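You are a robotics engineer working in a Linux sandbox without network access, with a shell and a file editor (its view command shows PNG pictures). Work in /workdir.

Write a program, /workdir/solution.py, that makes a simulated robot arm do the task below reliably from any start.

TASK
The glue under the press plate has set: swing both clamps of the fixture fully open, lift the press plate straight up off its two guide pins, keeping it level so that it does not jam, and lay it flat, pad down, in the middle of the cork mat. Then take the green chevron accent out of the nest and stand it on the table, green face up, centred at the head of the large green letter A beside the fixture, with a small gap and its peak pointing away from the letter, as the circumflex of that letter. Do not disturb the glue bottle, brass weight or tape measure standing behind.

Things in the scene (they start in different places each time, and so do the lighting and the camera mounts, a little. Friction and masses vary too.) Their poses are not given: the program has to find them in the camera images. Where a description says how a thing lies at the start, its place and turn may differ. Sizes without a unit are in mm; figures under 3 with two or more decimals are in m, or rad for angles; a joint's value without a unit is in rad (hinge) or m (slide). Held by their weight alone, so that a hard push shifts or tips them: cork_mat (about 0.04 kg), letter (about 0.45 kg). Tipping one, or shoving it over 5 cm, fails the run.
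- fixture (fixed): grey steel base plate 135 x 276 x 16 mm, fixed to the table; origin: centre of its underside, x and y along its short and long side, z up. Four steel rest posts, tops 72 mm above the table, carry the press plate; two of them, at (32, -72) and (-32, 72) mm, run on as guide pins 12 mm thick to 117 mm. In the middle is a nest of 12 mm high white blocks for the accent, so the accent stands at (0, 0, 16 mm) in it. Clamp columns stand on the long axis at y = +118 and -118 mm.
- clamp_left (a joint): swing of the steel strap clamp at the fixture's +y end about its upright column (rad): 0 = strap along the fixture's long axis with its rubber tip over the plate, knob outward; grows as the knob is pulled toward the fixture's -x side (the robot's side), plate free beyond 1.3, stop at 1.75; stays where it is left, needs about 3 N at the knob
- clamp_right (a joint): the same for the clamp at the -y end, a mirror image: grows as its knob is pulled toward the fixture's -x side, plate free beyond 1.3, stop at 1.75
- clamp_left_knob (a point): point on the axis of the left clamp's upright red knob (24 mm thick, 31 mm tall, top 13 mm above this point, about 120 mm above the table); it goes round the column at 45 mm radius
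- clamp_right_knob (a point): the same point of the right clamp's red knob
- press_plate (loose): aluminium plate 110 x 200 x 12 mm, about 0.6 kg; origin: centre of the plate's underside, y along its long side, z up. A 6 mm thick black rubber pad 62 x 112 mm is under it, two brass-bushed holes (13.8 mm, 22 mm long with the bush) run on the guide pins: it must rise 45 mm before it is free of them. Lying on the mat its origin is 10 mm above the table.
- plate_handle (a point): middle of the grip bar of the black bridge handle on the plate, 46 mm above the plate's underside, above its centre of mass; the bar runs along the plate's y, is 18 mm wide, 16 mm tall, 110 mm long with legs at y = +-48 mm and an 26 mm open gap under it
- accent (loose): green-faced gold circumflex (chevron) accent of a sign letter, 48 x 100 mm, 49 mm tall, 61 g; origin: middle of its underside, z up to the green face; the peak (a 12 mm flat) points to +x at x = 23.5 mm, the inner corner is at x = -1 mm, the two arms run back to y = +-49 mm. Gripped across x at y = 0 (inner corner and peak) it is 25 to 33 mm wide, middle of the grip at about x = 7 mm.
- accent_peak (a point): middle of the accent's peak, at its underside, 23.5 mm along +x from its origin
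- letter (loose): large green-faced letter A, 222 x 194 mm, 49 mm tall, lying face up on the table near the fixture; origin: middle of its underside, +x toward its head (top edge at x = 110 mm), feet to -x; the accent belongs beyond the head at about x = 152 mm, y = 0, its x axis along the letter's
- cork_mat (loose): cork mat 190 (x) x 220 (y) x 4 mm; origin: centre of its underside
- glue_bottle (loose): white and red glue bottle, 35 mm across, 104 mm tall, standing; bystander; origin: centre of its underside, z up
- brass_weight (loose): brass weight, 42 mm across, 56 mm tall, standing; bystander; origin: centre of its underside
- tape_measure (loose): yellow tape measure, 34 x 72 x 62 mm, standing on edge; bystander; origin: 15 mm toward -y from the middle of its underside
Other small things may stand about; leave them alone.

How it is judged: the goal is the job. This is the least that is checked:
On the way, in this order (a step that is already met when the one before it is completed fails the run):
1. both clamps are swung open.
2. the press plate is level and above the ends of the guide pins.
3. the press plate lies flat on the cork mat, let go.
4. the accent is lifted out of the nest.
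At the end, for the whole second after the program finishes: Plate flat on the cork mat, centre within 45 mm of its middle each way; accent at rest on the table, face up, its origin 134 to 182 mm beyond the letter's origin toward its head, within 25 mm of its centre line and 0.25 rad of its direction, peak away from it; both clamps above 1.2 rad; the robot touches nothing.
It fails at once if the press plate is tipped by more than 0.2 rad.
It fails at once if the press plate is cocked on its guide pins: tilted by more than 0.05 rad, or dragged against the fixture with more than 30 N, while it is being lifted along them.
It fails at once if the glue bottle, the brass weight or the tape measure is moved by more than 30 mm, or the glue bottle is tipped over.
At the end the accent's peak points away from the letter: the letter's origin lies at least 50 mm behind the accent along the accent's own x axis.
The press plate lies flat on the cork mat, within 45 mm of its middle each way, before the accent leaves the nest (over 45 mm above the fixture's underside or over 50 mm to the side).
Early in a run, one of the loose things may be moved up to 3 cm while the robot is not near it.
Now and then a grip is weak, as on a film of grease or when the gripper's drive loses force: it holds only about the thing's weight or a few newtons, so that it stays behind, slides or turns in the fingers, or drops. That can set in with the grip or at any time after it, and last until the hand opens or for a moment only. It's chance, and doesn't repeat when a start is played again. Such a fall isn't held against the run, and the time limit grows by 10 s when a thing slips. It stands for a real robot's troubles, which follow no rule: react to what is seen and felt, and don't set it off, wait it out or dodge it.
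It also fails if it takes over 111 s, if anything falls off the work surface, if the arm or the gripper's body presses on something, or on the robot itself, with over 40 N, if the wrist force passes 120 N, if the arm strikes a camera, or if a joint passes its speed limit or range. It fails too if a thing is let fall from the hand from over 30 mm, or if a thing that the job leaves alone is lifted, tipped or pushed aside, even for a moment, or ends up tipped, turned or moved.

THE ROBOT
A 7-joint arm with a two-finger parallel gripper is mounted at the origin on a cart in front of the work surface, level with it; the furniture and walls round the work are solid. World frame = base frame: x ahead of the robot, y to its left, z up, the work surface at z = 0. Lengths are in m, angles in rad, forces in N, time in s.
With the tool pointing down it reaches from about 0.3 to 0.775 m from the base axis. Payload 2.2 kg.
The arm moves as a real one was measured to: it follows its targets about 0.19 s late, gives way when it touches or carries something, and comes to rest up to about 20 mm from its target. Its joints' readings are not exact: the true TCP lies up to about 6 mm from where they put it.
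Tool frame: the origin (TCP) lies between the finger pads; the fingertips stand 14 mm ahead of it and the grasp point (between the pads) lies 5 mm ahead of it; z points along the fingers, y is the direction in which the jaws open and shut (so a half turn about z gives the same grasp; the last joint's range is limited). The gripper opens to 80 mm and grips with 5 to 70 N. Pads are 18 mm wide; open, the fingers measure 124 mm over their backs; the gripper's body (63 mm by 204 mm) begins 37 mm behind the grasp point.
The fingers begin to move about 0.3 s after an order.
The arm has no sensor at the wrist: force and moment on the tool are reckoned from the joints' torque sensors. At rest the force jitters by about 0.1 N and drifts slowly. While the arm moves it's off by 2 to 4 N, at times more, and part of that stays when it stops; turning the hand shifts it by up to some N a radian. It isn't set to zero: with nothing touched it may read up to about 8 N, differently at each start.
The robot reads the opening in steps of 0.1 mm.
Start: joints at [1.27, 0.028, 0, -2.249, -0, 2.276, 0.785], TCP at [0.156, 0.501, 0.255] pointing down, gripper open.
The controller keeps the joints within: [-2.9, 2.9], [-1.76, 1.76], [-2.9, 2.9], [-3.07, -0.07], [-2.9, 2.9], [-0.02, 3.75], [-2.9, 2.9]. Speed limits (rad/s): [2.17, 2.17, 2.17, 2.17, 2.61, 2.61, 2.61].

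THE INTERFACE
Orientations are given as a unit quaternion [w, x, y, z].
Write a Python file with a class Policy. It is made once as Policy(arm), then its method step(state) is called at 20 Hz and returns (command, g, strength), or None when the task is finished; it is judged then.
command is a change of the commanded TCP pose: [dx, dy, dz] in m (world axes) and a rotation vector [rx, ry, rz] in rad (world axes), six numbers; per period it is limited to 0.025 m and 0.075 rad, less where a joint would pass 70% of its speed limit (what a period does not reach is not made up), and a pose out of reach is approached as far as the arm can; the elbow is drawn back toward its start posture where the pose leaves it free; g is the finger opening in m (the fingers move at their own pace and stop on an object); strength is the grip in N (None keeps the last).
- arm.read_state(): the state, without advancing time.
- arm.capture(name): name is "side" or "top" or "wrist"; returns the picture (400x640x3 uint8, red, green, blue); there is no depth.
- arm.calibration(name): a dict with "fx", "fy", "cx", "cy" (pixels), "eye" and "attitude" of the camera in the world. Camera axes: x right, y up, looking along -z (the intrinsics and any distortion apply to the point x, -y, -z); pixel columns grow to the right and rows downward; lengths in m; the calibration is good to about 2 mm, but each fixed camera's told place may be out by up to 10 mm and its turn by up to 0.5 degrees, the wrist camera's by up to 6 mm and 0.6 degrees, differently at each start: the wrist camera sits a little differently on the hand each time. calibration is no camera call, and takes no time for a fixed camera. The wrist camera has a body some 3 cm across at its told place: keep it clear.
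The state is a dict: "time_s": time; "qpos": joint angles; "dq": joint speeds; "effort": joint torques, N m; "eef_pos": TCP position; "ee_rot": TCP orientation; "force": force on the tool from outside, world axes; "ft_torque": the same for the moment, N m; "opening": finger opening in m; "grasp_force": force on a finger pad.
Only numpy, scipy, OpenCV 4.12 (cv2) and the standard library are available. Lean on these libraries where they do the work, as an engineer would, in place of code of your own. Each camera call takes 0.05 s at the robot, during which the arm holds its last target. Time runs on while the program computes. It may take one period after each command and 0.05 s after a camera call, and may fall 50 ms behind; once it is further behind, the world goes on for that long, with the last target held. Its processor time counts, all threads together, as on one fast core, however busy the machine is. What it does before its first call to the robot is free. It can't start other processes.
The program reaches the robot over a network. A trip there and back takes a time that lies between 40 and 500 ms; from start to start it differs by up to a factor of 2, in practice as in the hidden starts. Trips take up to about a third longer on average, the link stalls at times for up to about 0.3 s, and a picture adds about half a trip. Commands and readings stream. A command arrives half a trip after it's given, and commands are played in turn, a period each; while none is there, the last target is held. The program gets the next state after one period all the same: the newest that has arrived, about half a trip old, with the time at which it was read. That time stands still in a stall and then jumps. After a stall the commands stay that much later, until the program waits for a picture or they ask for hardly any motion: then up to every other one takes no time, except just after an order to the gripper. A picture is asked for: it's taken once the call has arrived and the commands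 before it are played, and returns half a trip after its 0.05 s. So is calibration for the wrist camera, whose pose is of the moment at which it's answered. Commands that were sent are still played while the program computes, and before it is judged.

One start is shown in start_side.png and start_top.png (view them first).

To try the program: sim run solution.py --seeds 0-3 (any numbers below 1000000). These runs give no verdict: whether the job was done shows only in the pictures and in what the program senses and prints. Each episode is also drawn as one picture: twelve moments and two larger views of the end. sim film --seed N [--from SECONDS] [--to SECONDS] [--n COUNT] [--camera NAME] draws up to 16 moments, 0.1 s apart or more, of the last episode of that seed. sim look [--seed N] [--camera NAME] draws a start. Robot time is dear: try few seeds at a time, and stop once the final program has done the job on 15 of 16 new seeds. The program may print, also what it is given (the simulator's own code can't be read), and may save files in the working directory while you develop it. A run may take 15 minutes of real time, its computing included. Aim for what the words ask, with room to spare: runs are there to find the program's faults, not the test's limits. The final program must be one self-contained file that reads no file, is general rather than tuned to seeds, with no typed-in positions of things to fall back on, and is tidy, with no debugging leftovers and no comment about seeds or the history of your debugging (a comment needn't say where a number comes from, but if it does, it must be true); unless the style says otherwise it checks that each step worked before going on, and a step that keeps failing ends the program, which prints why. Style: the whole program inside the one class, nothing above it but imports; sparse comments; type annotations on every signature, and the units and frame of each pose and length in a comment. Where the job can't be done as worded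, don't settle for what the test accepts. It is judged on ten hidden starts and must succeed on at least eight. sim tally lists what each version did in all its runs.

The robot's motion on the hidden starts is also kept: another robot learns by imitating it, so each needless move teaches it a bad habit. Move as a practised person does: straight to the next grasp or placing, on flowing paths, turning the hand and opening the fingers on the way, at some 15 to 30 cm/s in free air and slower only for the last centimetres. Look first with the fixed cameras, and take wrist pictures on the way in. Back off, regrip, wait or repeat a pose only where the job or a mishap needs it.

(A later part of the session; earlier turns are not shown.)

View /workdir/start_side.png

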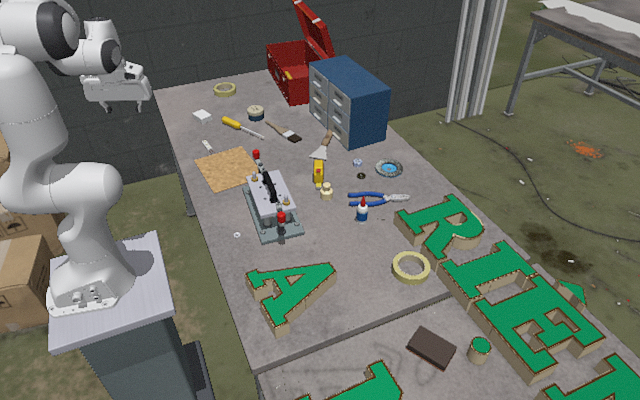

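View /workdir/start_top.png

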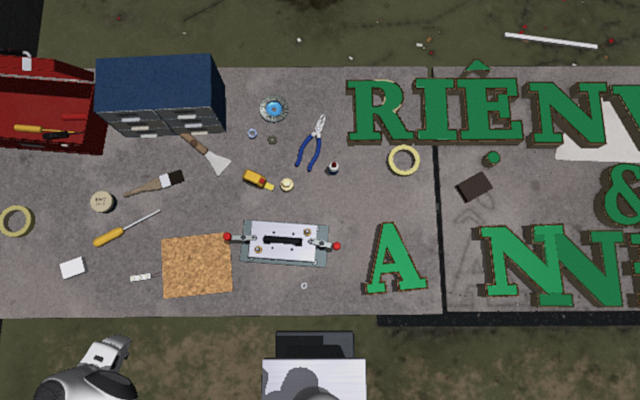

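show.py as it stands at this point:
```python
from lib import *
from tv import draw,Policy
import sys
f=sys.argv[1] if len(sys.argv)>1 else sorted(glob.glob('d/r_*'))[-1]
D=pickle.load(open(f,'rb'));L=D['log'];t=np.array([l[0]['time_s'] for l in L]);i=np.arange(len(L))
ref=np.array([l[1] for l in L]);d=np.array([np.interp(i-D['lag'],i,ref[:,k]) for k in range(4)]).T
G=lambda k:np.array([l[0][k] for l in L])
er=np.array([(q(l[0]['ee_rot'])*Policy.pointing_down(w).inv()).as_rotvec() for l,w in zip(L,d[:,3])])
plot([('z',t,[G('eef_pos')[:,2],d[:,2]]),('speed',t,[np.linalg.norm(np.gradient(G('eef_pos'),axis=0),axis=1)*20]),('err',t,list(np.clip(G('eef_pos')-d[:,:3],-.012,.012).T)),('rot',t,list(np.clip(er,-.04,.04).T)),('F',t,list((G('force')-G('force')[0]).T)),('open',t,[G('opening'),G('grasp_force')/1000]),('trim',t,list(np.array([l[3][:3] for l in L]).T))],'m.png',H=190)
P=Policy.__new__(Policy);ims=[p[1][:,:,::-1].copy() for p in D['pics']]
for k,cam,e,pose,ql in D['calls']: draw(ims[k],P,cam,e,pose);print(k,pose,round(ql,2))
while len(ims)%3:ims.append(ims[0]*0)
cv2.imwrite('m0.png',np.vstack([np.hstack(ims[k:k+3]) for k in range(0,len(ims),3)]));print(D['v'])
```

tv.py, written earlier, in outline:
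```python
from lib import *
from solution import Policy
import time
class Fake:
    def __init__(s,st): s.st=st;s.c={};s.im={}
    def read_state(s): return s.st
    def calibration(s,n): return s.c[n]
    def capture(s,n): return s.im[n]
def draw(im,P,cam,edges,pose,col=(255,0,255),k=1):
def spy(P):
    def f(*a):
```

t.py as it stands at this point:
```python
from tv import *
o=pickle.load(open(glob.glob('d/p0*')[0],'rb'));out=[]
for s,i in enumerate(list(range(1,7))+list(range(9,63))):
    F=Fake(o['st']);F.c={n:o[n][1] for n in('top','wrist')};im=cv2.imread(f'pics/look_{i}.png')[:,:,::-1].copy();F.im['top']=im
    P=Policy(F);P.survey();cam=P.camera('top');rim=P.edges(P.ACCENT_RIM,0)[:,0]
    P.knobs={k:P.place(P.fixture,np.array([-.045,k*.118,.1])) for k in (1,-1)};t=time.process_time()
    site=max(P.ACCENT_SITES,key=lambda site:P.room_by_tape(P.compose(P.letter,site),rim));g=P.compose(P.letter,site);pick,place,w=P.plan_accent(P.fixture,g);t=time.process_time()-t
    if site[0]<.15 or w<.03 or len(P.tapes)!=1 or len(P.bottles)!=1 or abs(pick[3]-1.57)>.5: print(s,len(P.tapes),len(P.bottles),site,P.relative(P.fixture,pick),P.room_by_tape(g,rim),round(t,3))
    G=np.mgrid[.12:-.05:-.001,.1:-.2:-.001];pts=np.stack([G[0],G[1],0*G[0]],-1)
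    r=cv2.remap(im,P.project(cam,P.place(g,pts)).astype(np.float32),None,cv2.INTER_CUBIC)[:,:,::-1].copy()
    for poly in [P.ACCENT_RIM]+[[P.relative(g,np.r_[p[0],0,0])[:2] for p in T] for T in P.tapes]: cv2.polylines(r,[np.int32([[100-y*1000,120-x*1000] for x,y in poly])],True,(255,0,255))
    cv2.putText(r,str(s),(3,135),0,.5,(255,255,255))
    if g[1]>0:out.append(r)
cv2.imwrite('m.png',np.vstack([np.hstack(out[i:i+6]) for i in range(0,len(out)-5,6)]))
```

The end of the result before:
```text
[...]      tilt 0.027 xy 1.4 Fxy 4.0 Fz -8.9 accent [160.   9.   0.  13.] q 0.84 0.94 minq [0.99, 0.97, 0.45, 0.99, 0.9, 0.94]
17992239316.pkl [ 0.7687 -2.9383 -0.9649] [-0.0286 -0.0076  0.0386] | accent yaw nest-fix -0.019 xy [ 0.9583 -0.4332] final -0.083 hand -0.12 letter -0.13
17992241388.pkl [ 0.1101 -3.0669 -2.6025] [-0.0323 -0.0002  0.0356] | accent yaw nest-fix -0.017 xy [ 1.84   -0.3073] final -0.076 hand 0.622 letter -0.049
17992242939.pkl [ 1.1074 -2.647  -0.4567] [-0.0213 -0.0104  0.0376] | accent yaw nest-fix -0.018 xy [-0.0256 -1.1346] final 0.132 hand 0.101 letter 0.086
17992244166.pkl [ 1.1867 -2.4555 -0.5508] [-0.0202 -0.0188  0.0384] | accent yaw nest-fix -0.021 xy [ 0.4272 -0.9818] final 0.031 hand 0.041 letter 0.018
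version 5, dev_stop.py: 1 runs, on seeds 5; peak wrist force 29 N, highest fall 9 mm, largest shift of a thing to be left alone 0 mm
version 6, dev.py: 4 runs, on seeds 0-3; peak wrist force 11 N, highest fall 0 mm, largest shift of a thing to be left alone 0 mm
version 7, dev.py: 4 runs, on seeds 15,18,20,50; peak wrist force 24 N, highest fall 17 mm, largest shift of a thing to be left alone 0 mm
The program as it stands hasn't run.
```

```bash
cd /workdir; python3 show.py d/r_17992244166.pkl; cp m.png m1.png; cp m0.png m2.png;python3 show.py d/r_17992241388.pkl
```

View /workdir/m0.png

View /workdir/m.png

View /workdir/m1.png

View /workdir/m2.png

```text
0 [ 0.6116  0.1189  0.     -0.1252] 0.9
0 [0.3966 0.23   0.     0.0294] 0.93
0 [ 0.555  -0.2403  0.      0.0385] 0.99
1 [-0.0047  0.002  -0.0079  0.    ] 0.97
4 [0.3966 0.2295 0.     0.022 ] 0.45
5 [ 0.5709 -0.241   0.      0.0385] 0.99
6 [ 0.6202  0.1064  0.0014 -0.1309] 0.58
6 [ 0.6175  0.1142  0.0174 -0.1442] 0.9
7 [ 0.7303 -0.2405  0.0014  0.0311] 0.84
7 [ 0.7296 -0.2364  0.0174  0.0356] 0.58
7 [ 0.5703 -0.2525  0.0014  0.0184] 0.94
{'fixture': array([ 0.6116,  0.1189,  0.    , -0.1252]), 'mat': array([0.3966, 0.2295, 0.    , 0.022 ]), 'letter': array([ 0.5648, -0.2489,  0.    ,  0.0163]), 'plate': array([0.4033, 0.2279, 0.0105, 0.024 ]), 'accent': array([ 0.7345, -0.2393,  0.0014,  0.0357]), 'shift': array([ 0.0055, -0.0036,  0.0014,  0.0022])}
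0 [ 0.6211 -0.0803  0.     -0.1267] 0.84
0 [ 0.3969 -0.1816  0.      0.0993] 0.91
0 [ 0.5231  0.2594  0.     -0.0672] 0.97
1 [ 0.     -0.0042 -0.0072  0.    ] 0.88
5 [ 0.3851 -0.2053  0.      0.1011] 0.59
7 [ 0.3851 -0.2053  0.      0.0974] 0.6
8 [ 0.523   0.2595  0.     -0.0657] 0.97
9 [ 0.6329 -0.0988  0.0036 -0.1546] 0.63
9 [ 0.6296 -0.0872  0.0196 -0.1457] 0.9
10 [ 0.6787  0.2446  0.0036 -0.0761] 0.9
10 [ 0.675   0.2477  0.0196 -0.0761] 0.56
10 [ 0.528   0.2531  0.0036 -0.0492] 0.56
{'fixture': array([ 0.6211, -0.0803,  0.    , -0.1267]), 'mat': array([ 0.3851, -0.2053,  0.    ,  0.0974]), 'letter': array([ 0.523 ,  0.2595,  0.    , -0.0657]), 'plate': array([ 0.3935, -0.2127,  0.0143,  0.095 ]), 'accent': array([ 0.6837,  0.2444,  0.0036, -0.0726]), 'shift': array([ 0.0067, -0.0063,  0.0036, -0.002 ])}
```

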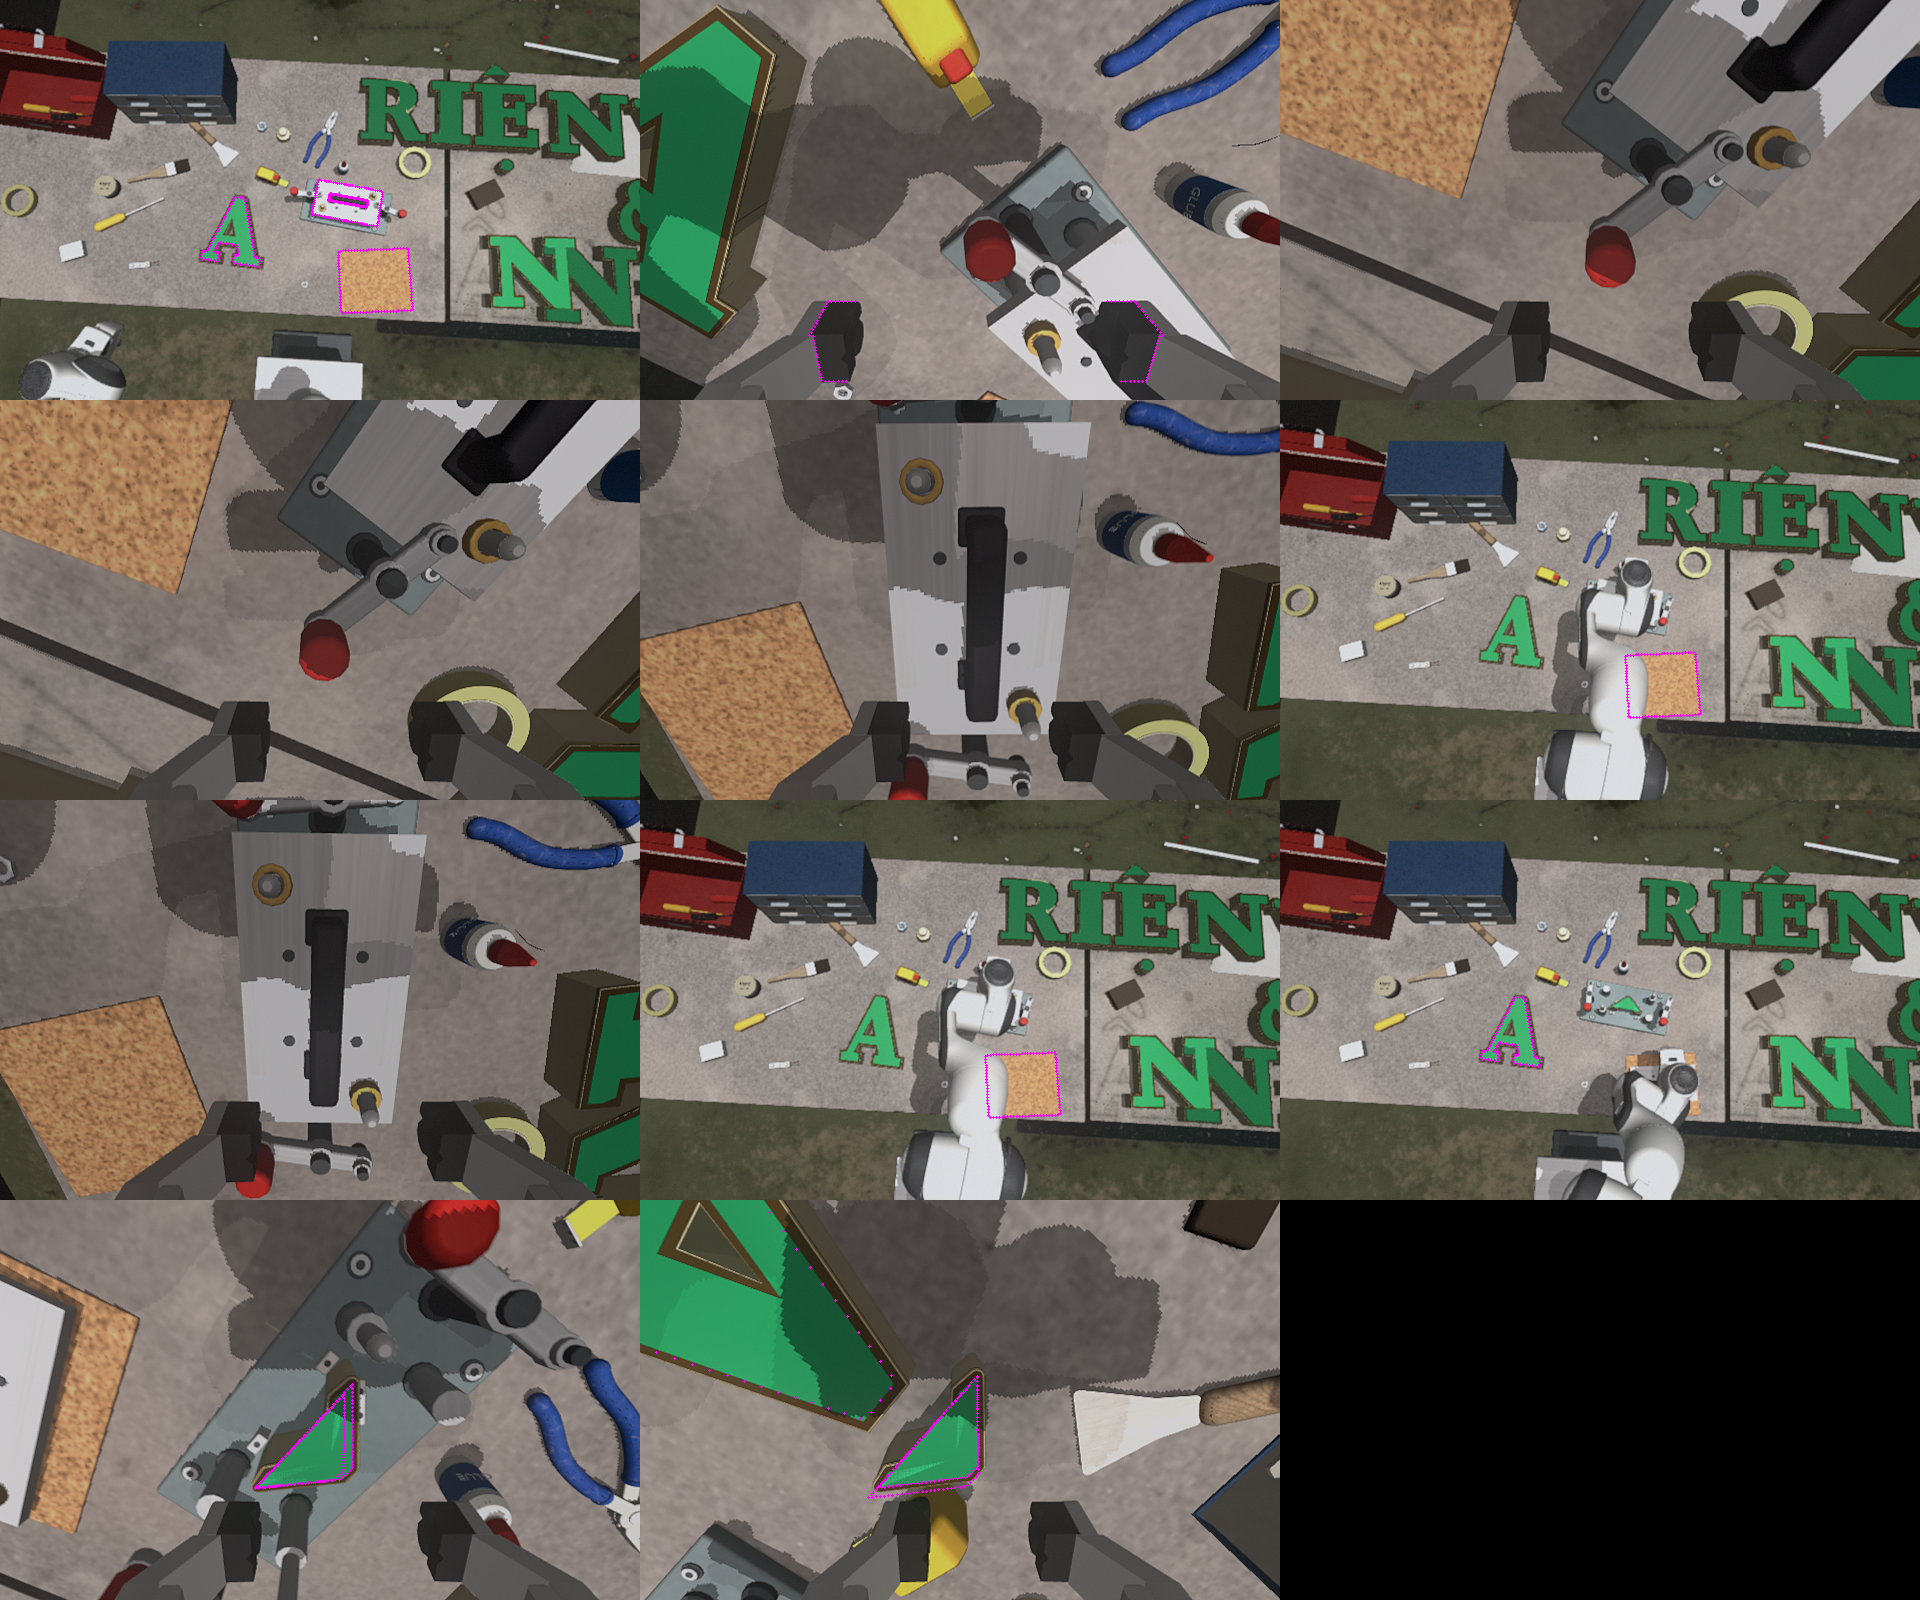

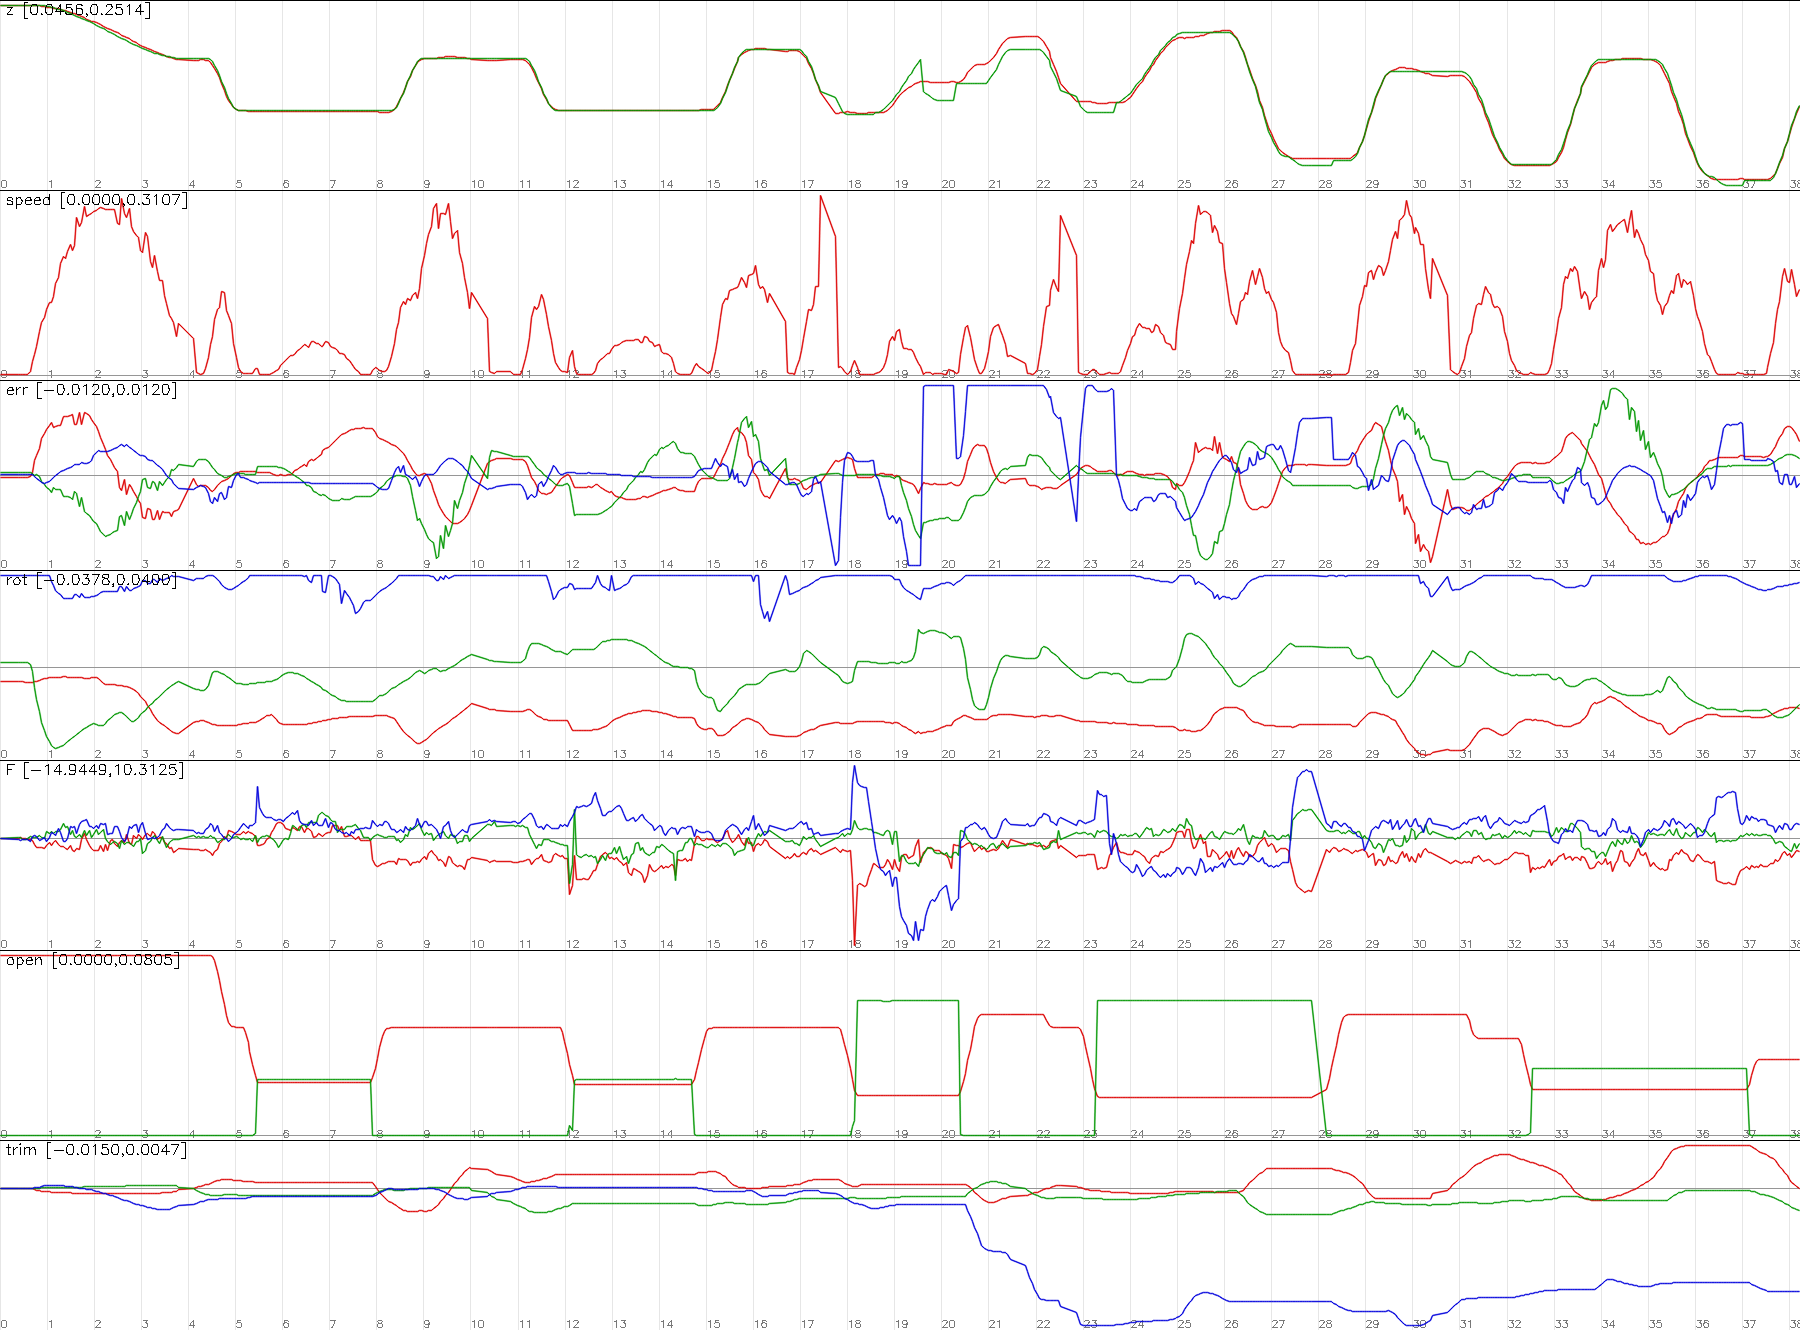

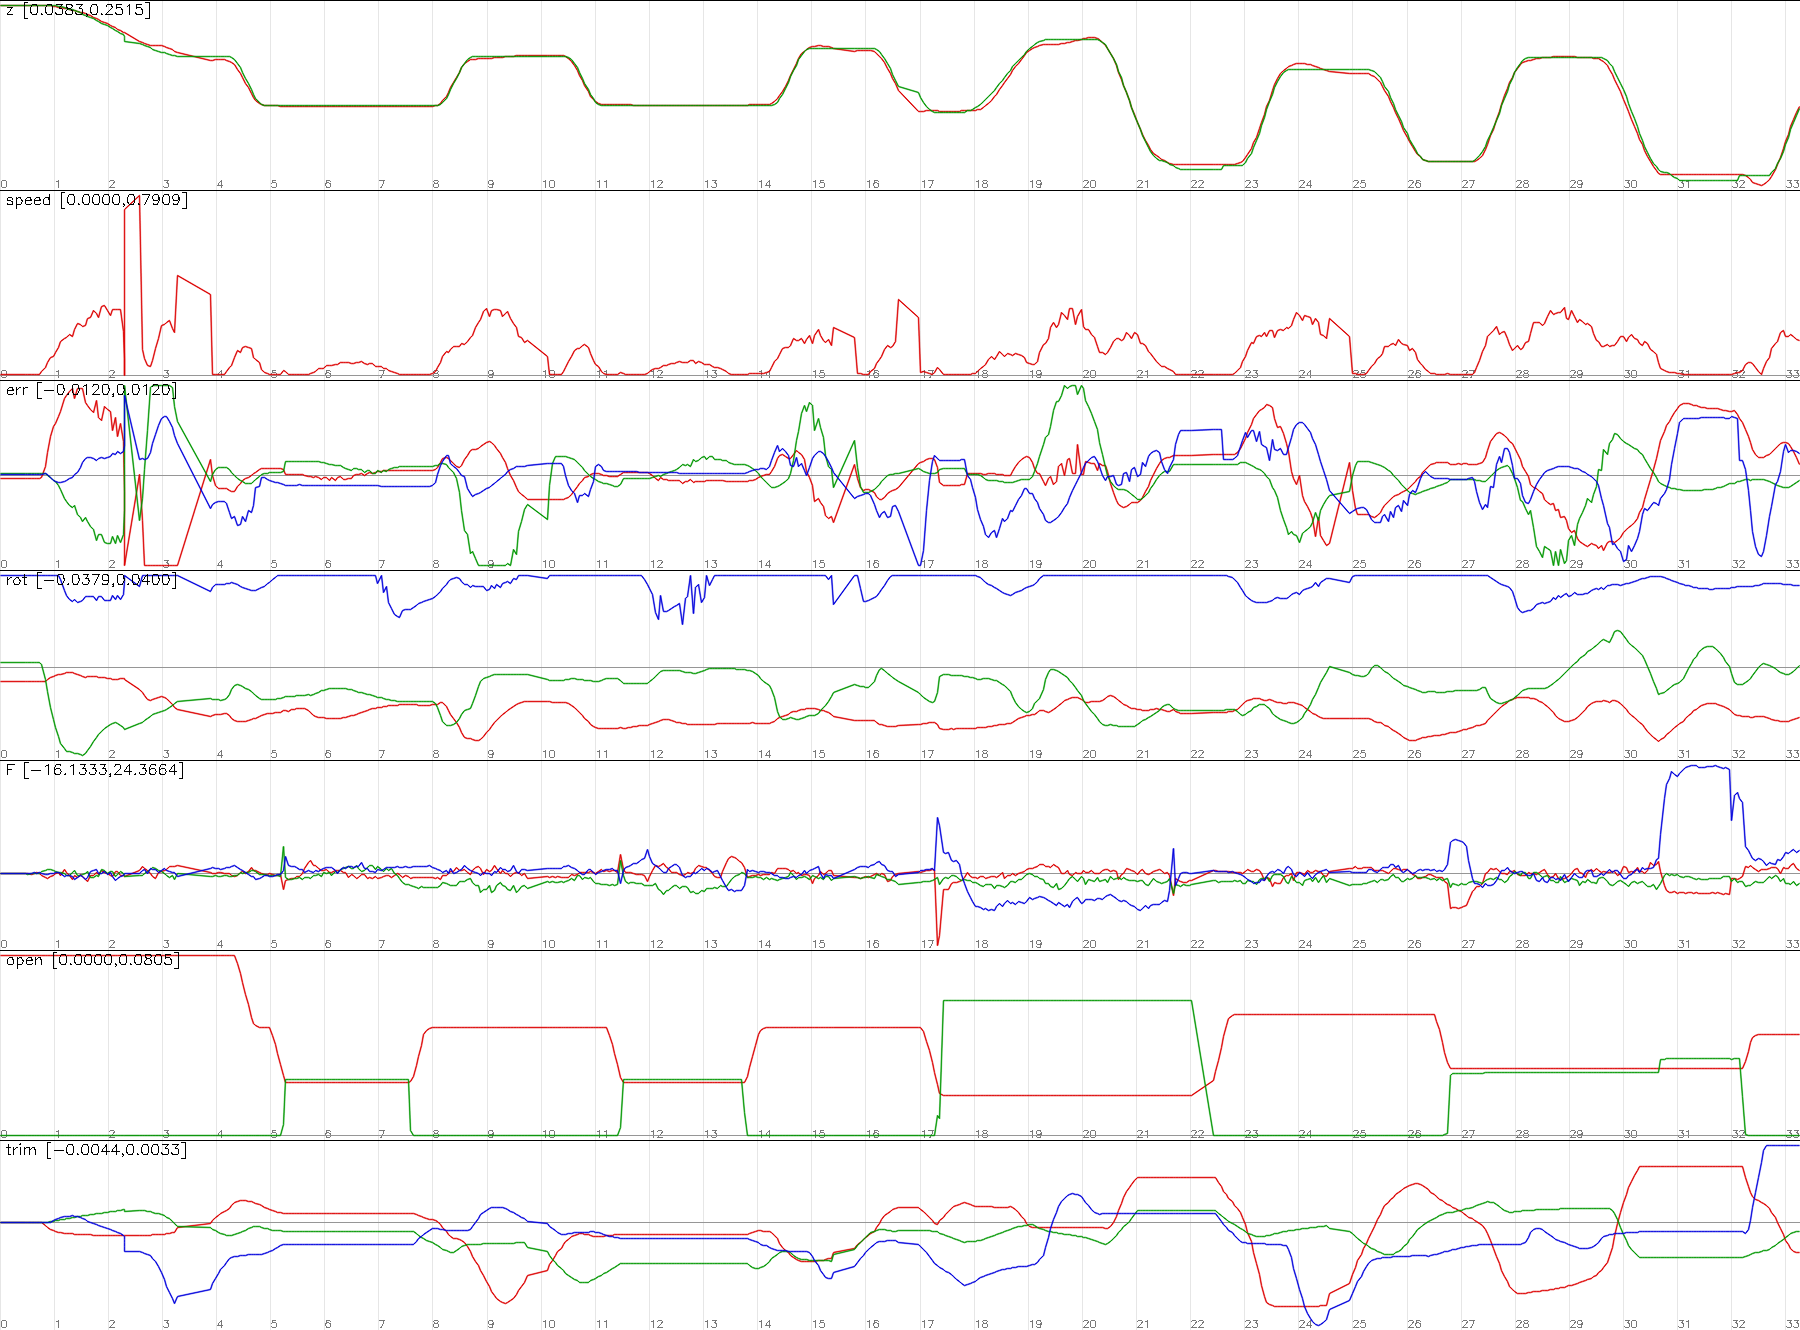

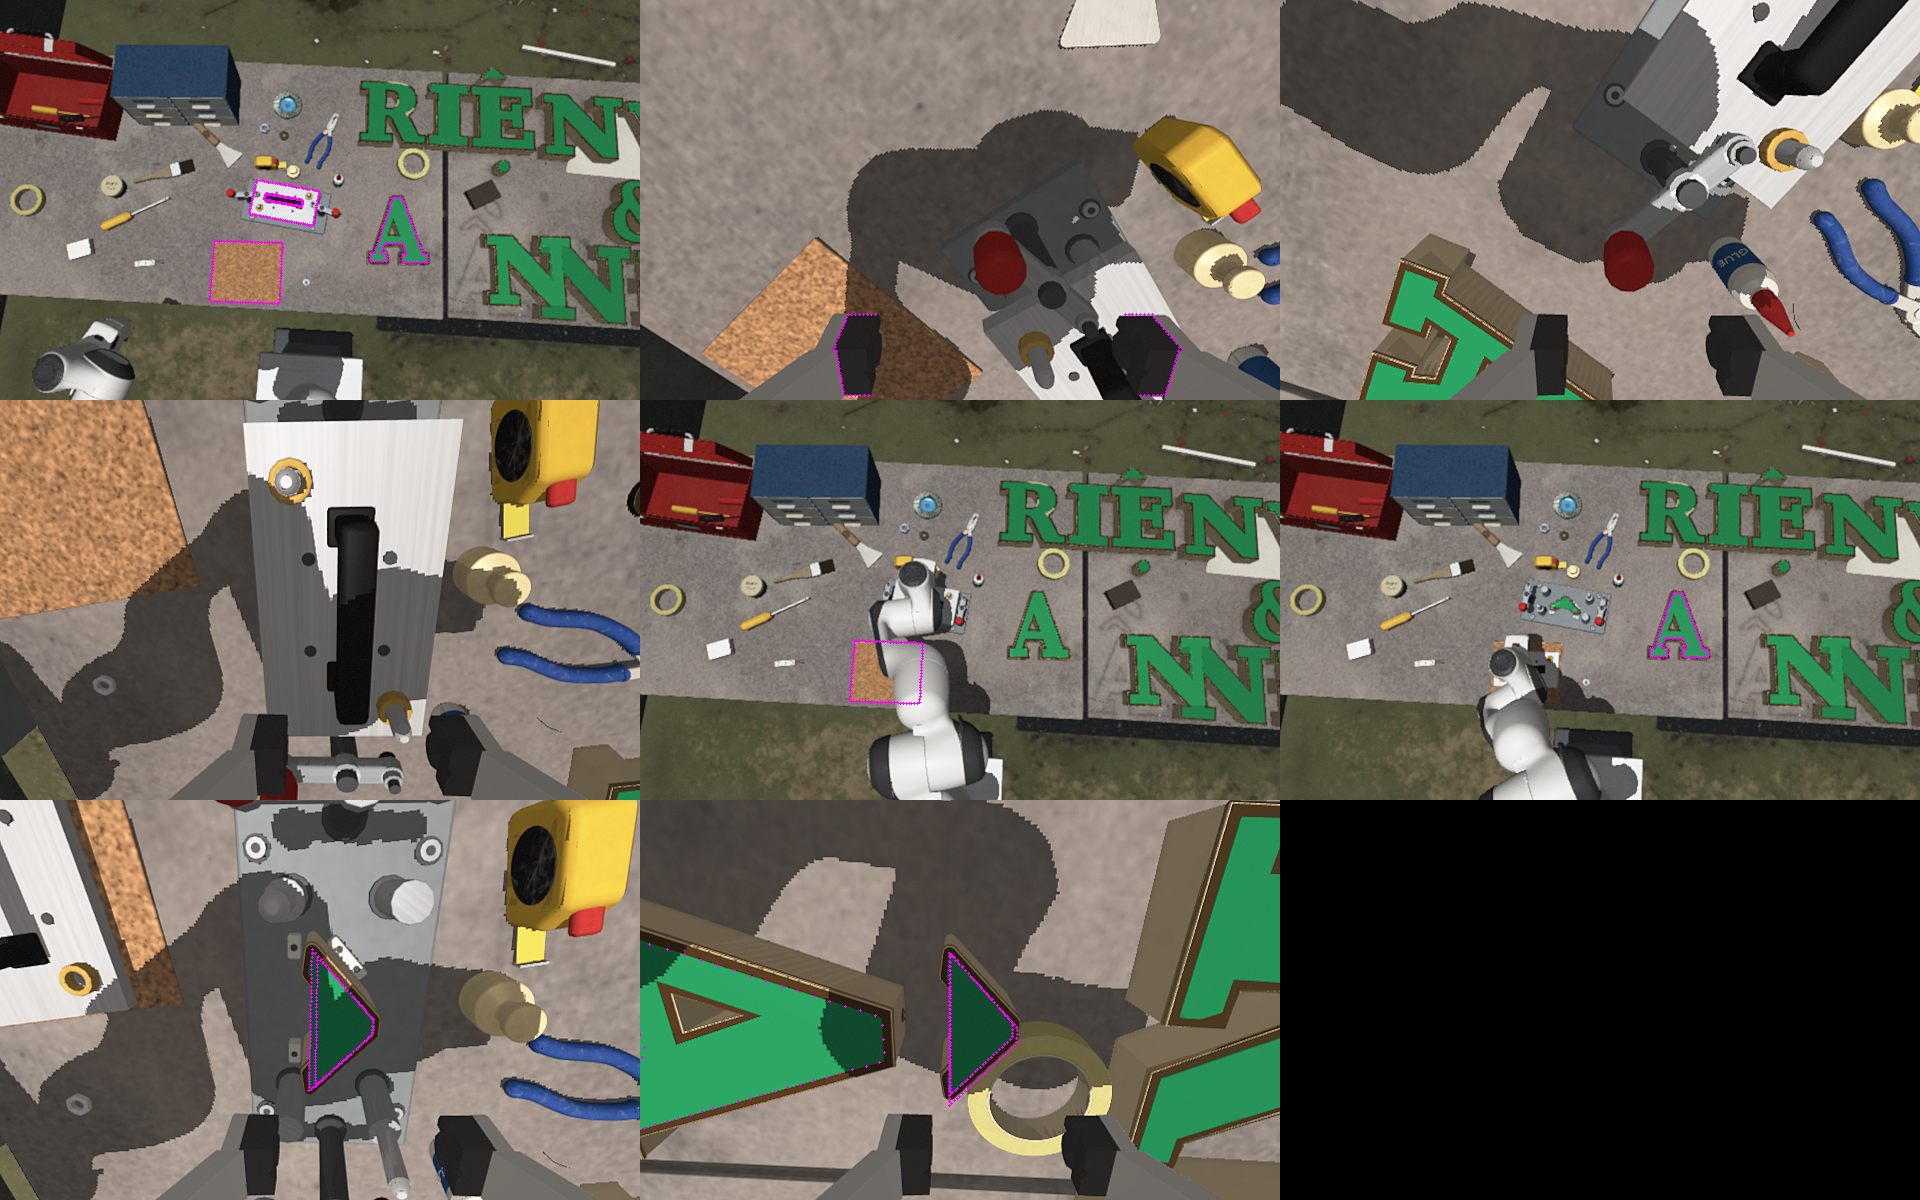

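```bash
cd /workdir; cat > t.py <<'E'
from tv import *
D=pickle.load(open('d/r_17992244166.pkl','rb'));L=D['log']
for l in L[-100:-10:3]: print(round(l[0]['time_s'],2),l[1],l[0]['eef_pos'],l[0]['force'].round(1),l[0]['qpos'][[1,3,5]],l[2][0][:3])
out=[]
for f in sorted(glob.glob('d/r_*'))[-8:]:
    D=pickle.load(open(f,'rb'));F=Fake(D['log'][0][0]);P=Policy(F);m=D['mount'];F.c['top']=D['pics'][0][3];P.find_fixture(D['pics'][0][1],P.camera('top'))
    for k,side in ((1,1),(2,-1)):
        n,im,st,_=D['pics'][k];P.state=st;T=P.attitude().as_matrix();cam=dict(m,eye=st['eef_pos']+T@m['eye'],axes=T@m['axes'])
        kn=P.find_knob(im,cam,st['eef_pos']);o=P.orange(im);bush=P.place(P.fixture,P.BUSHES[(1-side)//2]+[0,0,.072])+D['v']['shift'][:3]
        b=min((P.unproject(cam,P.centroid(cv2.convexHull(b)[:,0]),.0885) for b in P.blobs(o-np.median(o),60)),key=lambda p:np.linalg.norm(p-bush))
        col=P.compose(P.fixture,np.array([0,side*.118,0,0]));ang=lambda p,c:(lambda r:(round(float(np.arctan2(-r[0],side*r[1])),3),round(float(np.hypot(*r[:2])*1000),1)))(P.relative(c,np.r_[p,0]))
        colw=np.r_[P.place(np.r_[b,P.fixture[3]],np.array([side*.032,side*.046,0])),P.fixture[3]]
        print(f[-15:],side,'top',ang(P.knobs[side],col),'wrist',kn if kn is None else (ang(kn,colw),kn[2].round(4)),'bush',((b-bush)*1000).round(1))
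        u=P.project(cam,st['eef_pos']*[1,1,0]+[0,0,.118]).astype(int);c=im[u[1]-50:u[1]+50,u[0]-50:u[0]+50]
        out.append(np.vstack([c[:,:,::-1],cv2.cvtColor(np.uint8(np.clip(P.red(c)*100,0,255)),cv2.COLOR_GRAY2BGR),cv2.cvtColor(np.uint8(P.red(c)>1)*255,cv2.COLOR_GRAY2BGR)]))
cv2.imwrite('m.png',np.hstack(out))
E
python3 t.py
```

View /workdir/m.png

```text
28.28 [ 0.6651 -0.0158  0.189   1.4944] [0.6325 0.0786 0.1858] [-1.6 -3.  -0.4] [ 0.4315 -1.871   2.3092] [ 0.004  -0.0126  0.0002]
28.45 [ 0.6778 -0.0558  0.189   1.5155] [0.6404 0.0455 0.1884] [-1.3 -2.  -1.8] [ 0.4394 -1.8508  2.2979] [ 0.0041 -0.0131 -0.    ]
28.59 [ 0.6905 -0.0962  0.189   1.5367] [0.6496 0.0122 0.1896] [-1.7 -2.3 -1.9] [ 0.4588 -1.8162  2.2827] [ 0.0041 -0.013  -0.0001]
28.74 [ 0.7027 -0.135   0.189   1.5571] [ 0.6603 -0.026   0.19  ] [-1.6 -4.  -1.4] [ 0.4902 -1.7641  2.2606] [ 0.0039 -0.0121 -0.0001]
28.9 [ 0.7139 -0.1703  0.189   1.5756] [ 0.6722 -0.0677  0.1902] [-2.6 -3.8 -0.1] [ 0.5335 -1.6923  2.2301] [ 0.0036 -0.0105 -0.0001]
29.04 [ 0.7233 -0.2001  0.189   1.5913] [ 0.6829 -0.1043  0.19  ] [-1.5 -3.1 -0.9] [ 0.5805 -1.6141  2.1967] [ 0.0029 -0.0086 -0.0001]
29.19 [ 0.7304 -0.2226  0.1883  1.6031] [ 0.6939 -0.1409  0.1897] [-1.4 -4.5 -0.8] [ 0.6373 -1.5188  2.1555] [ 0.0018 -0.0062 -0.0021]
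29.34 [ 0.7345 -0.2358  0.1781  1.6101] [ 0.7043 -0.1734  0.1891] [-1.3 -3.3  0.8] [ 0.6987 -1.415   2.11  ] [ 0.0012 -0.0033 -0.005 ]
29.5 [ 0.7354 -0.2384  0.159   1.6115] [ 0.7139 -0.2017  0.1882] [-0.4 -4.1 -0.6] [ 0.7638 -1.3044  2.0618] [-0.0003 -0.0012 -0.007 ]
29.63 [ 0.7354 -0.2384  0.1344  1.6115] [ 0.7203 -0.2191  0.1842] [-1.1 -2.8 -0.4] [ 0.8153 -1.2242  2.031 ] [-0.0004 -0.0005 -0.0081]
29.8 [ 0.7354 -0.2384  0.108   1.6115] [ 0.7257 -0.2311  0.1689] [-1.  -4.5  0.4] [ 0.8726 -1.1631  2.0264] [ 0.002  -0.0006 -0.0079]
29.94 [ 0.7354 -0.2384  0.0835  1.6115] [ 0.7271 -0.2336  0.1487] [-1.5 -3.5 -0.1] [ 0.909  -1.1511  2.0492] [ 0.001  -0.0005 -0.0072]
30.09 [ 0.7354 -0.2384  0.0643  1.6115] [ 0.7284 -0.2344  0.1249] [-1.2 -4.7 -0.4] [ 0.9448 -1.1511  2.0904] [ 0.0006 -0.0002 -0.005 ]
30.25 [ 0.7354 -0.2384  0.0542  1.6115] [ 0.7296 -0.2351  0.0995] [-0.2 -4.1  1. ] [ 0.9876 -1.1425  2.1291] [ 0.0004 -0.0001 -0.0016]
30.39 [ 0.7354 -0.2384  0.0514  1.6115] [ 0.732  -0.2362  0.079 ] [-1.6 -4.2  1. ] [ 1.0319 -1.1176  2.1531] [-0.0008  0.0003 -0.0042]
30.55 [ 0.7354 -0.2384  0.0454  1.6115] [ 0.7361 -0.2381  0.0606] [ 0.3 -4.3  1.4] [ 1.0796 -1.0817  2.1752] [ 0.0002 -0.     -0.0014]
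30.69 [ 0.7354 -0.2384  0.0434  1.6115] [ 0.7399 -0.2396  0.0511] [-1.  -4.   8.7] [ 1.1148 -1.0429  2.177 ] [-0.0004  0.0001  0.0003]
30.84 [ 0.7354 -0.2384  0.0434  1.6115] [ 0.7425 -0.2401  0.0509] [-5.9 -2.2 21.5] [ 1.1314 -1.0113  2.1594] [-0.0005  0.0002 -0.0001]
30.99 [ 0.7354 -0.2384  0.0434  1.6115] [ 0.7442 -0.2404  0.0509] [-6.  -2.1 21.9] [ 1.1439 -0.9871  2.1447] [-0.0002  0.0001  0.    ]
31.14 [ 0.7354 -0.2384  0.0434  1.6115] [ 0.7449 -0.2405  0.0509] [-6.  -2.6 23.9] [ 1.1529 -0.9688  2.1308] [-0.  0.  0.]
31.3 [ 0.7354 -0.2384  0.0434  1.6115] [ 0.7447 -0.2405  0.051 ] [-6.1 -3.  24.3] [ 1.1592 -0.9549  2.1159] [-0.0002  0.      0.    ]
31.44 [ 0.7354 -0.2384  0.0434  1.6115] [ 0.7444 -0.2404  0.051 ] [-6.1 -3.2 23.9] [ 1.1623 -0.948   2.1076] [-0.0004  0.0001  0.0001]
31.59 [ 0.7354 -0.2384  0.0434  1.6115] [ 0.7443 -0.2404  0.0511] [-6.  -3.  24.2] [ 1.1632 -0.9456  2.1043] [-0.0004  0.0001  0.0001]
31.74 [ 0.7354 -0.2384  0.0491  1.6115] [ 0.7442 -0.2402  0.0511] [-5.8 -3.  24.1] [ 1.1603 -0.9513  2.109 ] [-0.0045  0.0015 -0.0122]
31.89 [ 0.7354 -0.2384  0.0491  1.6115] [ 0.744  -0.2398  0.051 ] [-6.2 -2.5 23.9] [ 1.153  -0.9663  2.1217] [ 0.     -0.      0.0007]
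32.05 [ 0.7354 -0.2384  0.0491  1.6115] [ 0.744  -0.2396  0.0511] [-2.7 -3.1 17.6] [ 1.1426 -0.988   2.1427] [ 0.0002 -0.0001  0.0001]
32.19 [ 0.7354 -0.2384  0.0491  1.6115] [ 0.7424 -0.2392  0.051 ] [-2.2 -3.8 15.9] [ 1.1327 -1.0068  2.1525] [ 0.0004 -0.0001 -0.    ]
32.34 [ 0.7354 -0.2384  0.0574  1.6115] [ 0.7396 -0.2391  0.0444] [ 0.3 -4.7  4.4] [ 1.134  -1.0218  2.1668] [-0.0005  0.0001  0.006 ]
32.49 [ 0.7354 -0.2384  0.0779  1.6115] [ 0.7377 -0.239   0.0385] [-1.1 -3.9  3.3] [ 1.1407 -1.0242  2.1712] [-0.0004  0.0001  0.0079]
32.65 [ 0.7354 -0.2384  0.104   1.6115] [ 0.7379 -0.2392  0.0411] [-0.7 -3.3  2. ] [ 1.1377 -1.0225  2.1653] [-0.0005  0.0002  0.0081]
17992236044.pkl 1 top (0.069, 46.0) wrist ((0.083, 45.2), np.float64(0.1226)) bush [-2.   3.3 -2.2]
17992236044.pkl -1 top (0.112, 45.7) wrist ((0.151, 45.0), np.float64(0.1208)) bush [-0.  -0.  -2.2]
17992236047.pkl 1 top (0.176, 45.6) wrist ((0.206, 45.5), np.float64(0.1228)) bush [-2.3  3.4 -2.1]
17992236047.pkl -1 top (-0.016, 47.2) wrist ((0.006, 44.9), np.float64(0.1226)) bush [ 0.1 -0.1 -2.1]
17992236138.pkl 1 top (0.08, 46.3) wrist ((0.086, 45.1), np.float64(0.1219)) bush [-2.6  2.7 -2. ]
17992236138.pkl -1 top (0.168, 46.9) wrist ((0.192, 45.3), np.float64(0.1208)) bush [-0.1 -1.1 -2. ]
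17992236165.pkl 1 top (-0.001, 46.0) wrist ((0.059, 45.4), np.float64(0.1221)) bush [-1.7  3.  -2.7]
17992236165.pkl -1 top (0.148, 44.1) wrist ((0.209, 45.3), np.float64(0.1216)) bush [ 0.2  0.3 -2.7]
17992239316.pkl 1 top (-0.026, 45.2) wrist ((0.024, 45.8), np.float64(0.1229)) bush [-1.1  0.2 -1.4]
17992239316.pkl -1 top (-0.024, 48.2) wrist ((0.056, 44.9), np.float64(0.1221)) bush [ 1.3 -2.6 -1.4]
17992241388.pkl 1 top (0.017, 44.9) wrist ((0.096, 44.9), np.float64(0.1202)) bush [-2.7 -0.6 -3.1]
17992241388.pkl -1 top (0.18, 46.4) wrist None bush [ 0.6 -3.4 -3.1]
17992242939.pkl 1 top (0.046, 45.3) wrist ((0.066, 45.4), np.float64(0.1226)) bush [-2.8 -1.7 -1.2]
17992242939.pkl -1 top (-0.083, 45.0) wrist ((0.052, 45.4), np.float64(0.1225)) bush [ 2.8 -3.1 -1.2]
17992244166.pkl 1 top (0.161, 45.5) wrist ((0.19, 45.0), np.float64(0.1224)) bush [-3.5 -1.9 -0.9]
17992244166.pkl -1 top (0.194, 43.9) wrist ((0.262, 45.5), np.float64(0.1221)) bush [-0.8 -3.2 -0.9]
```

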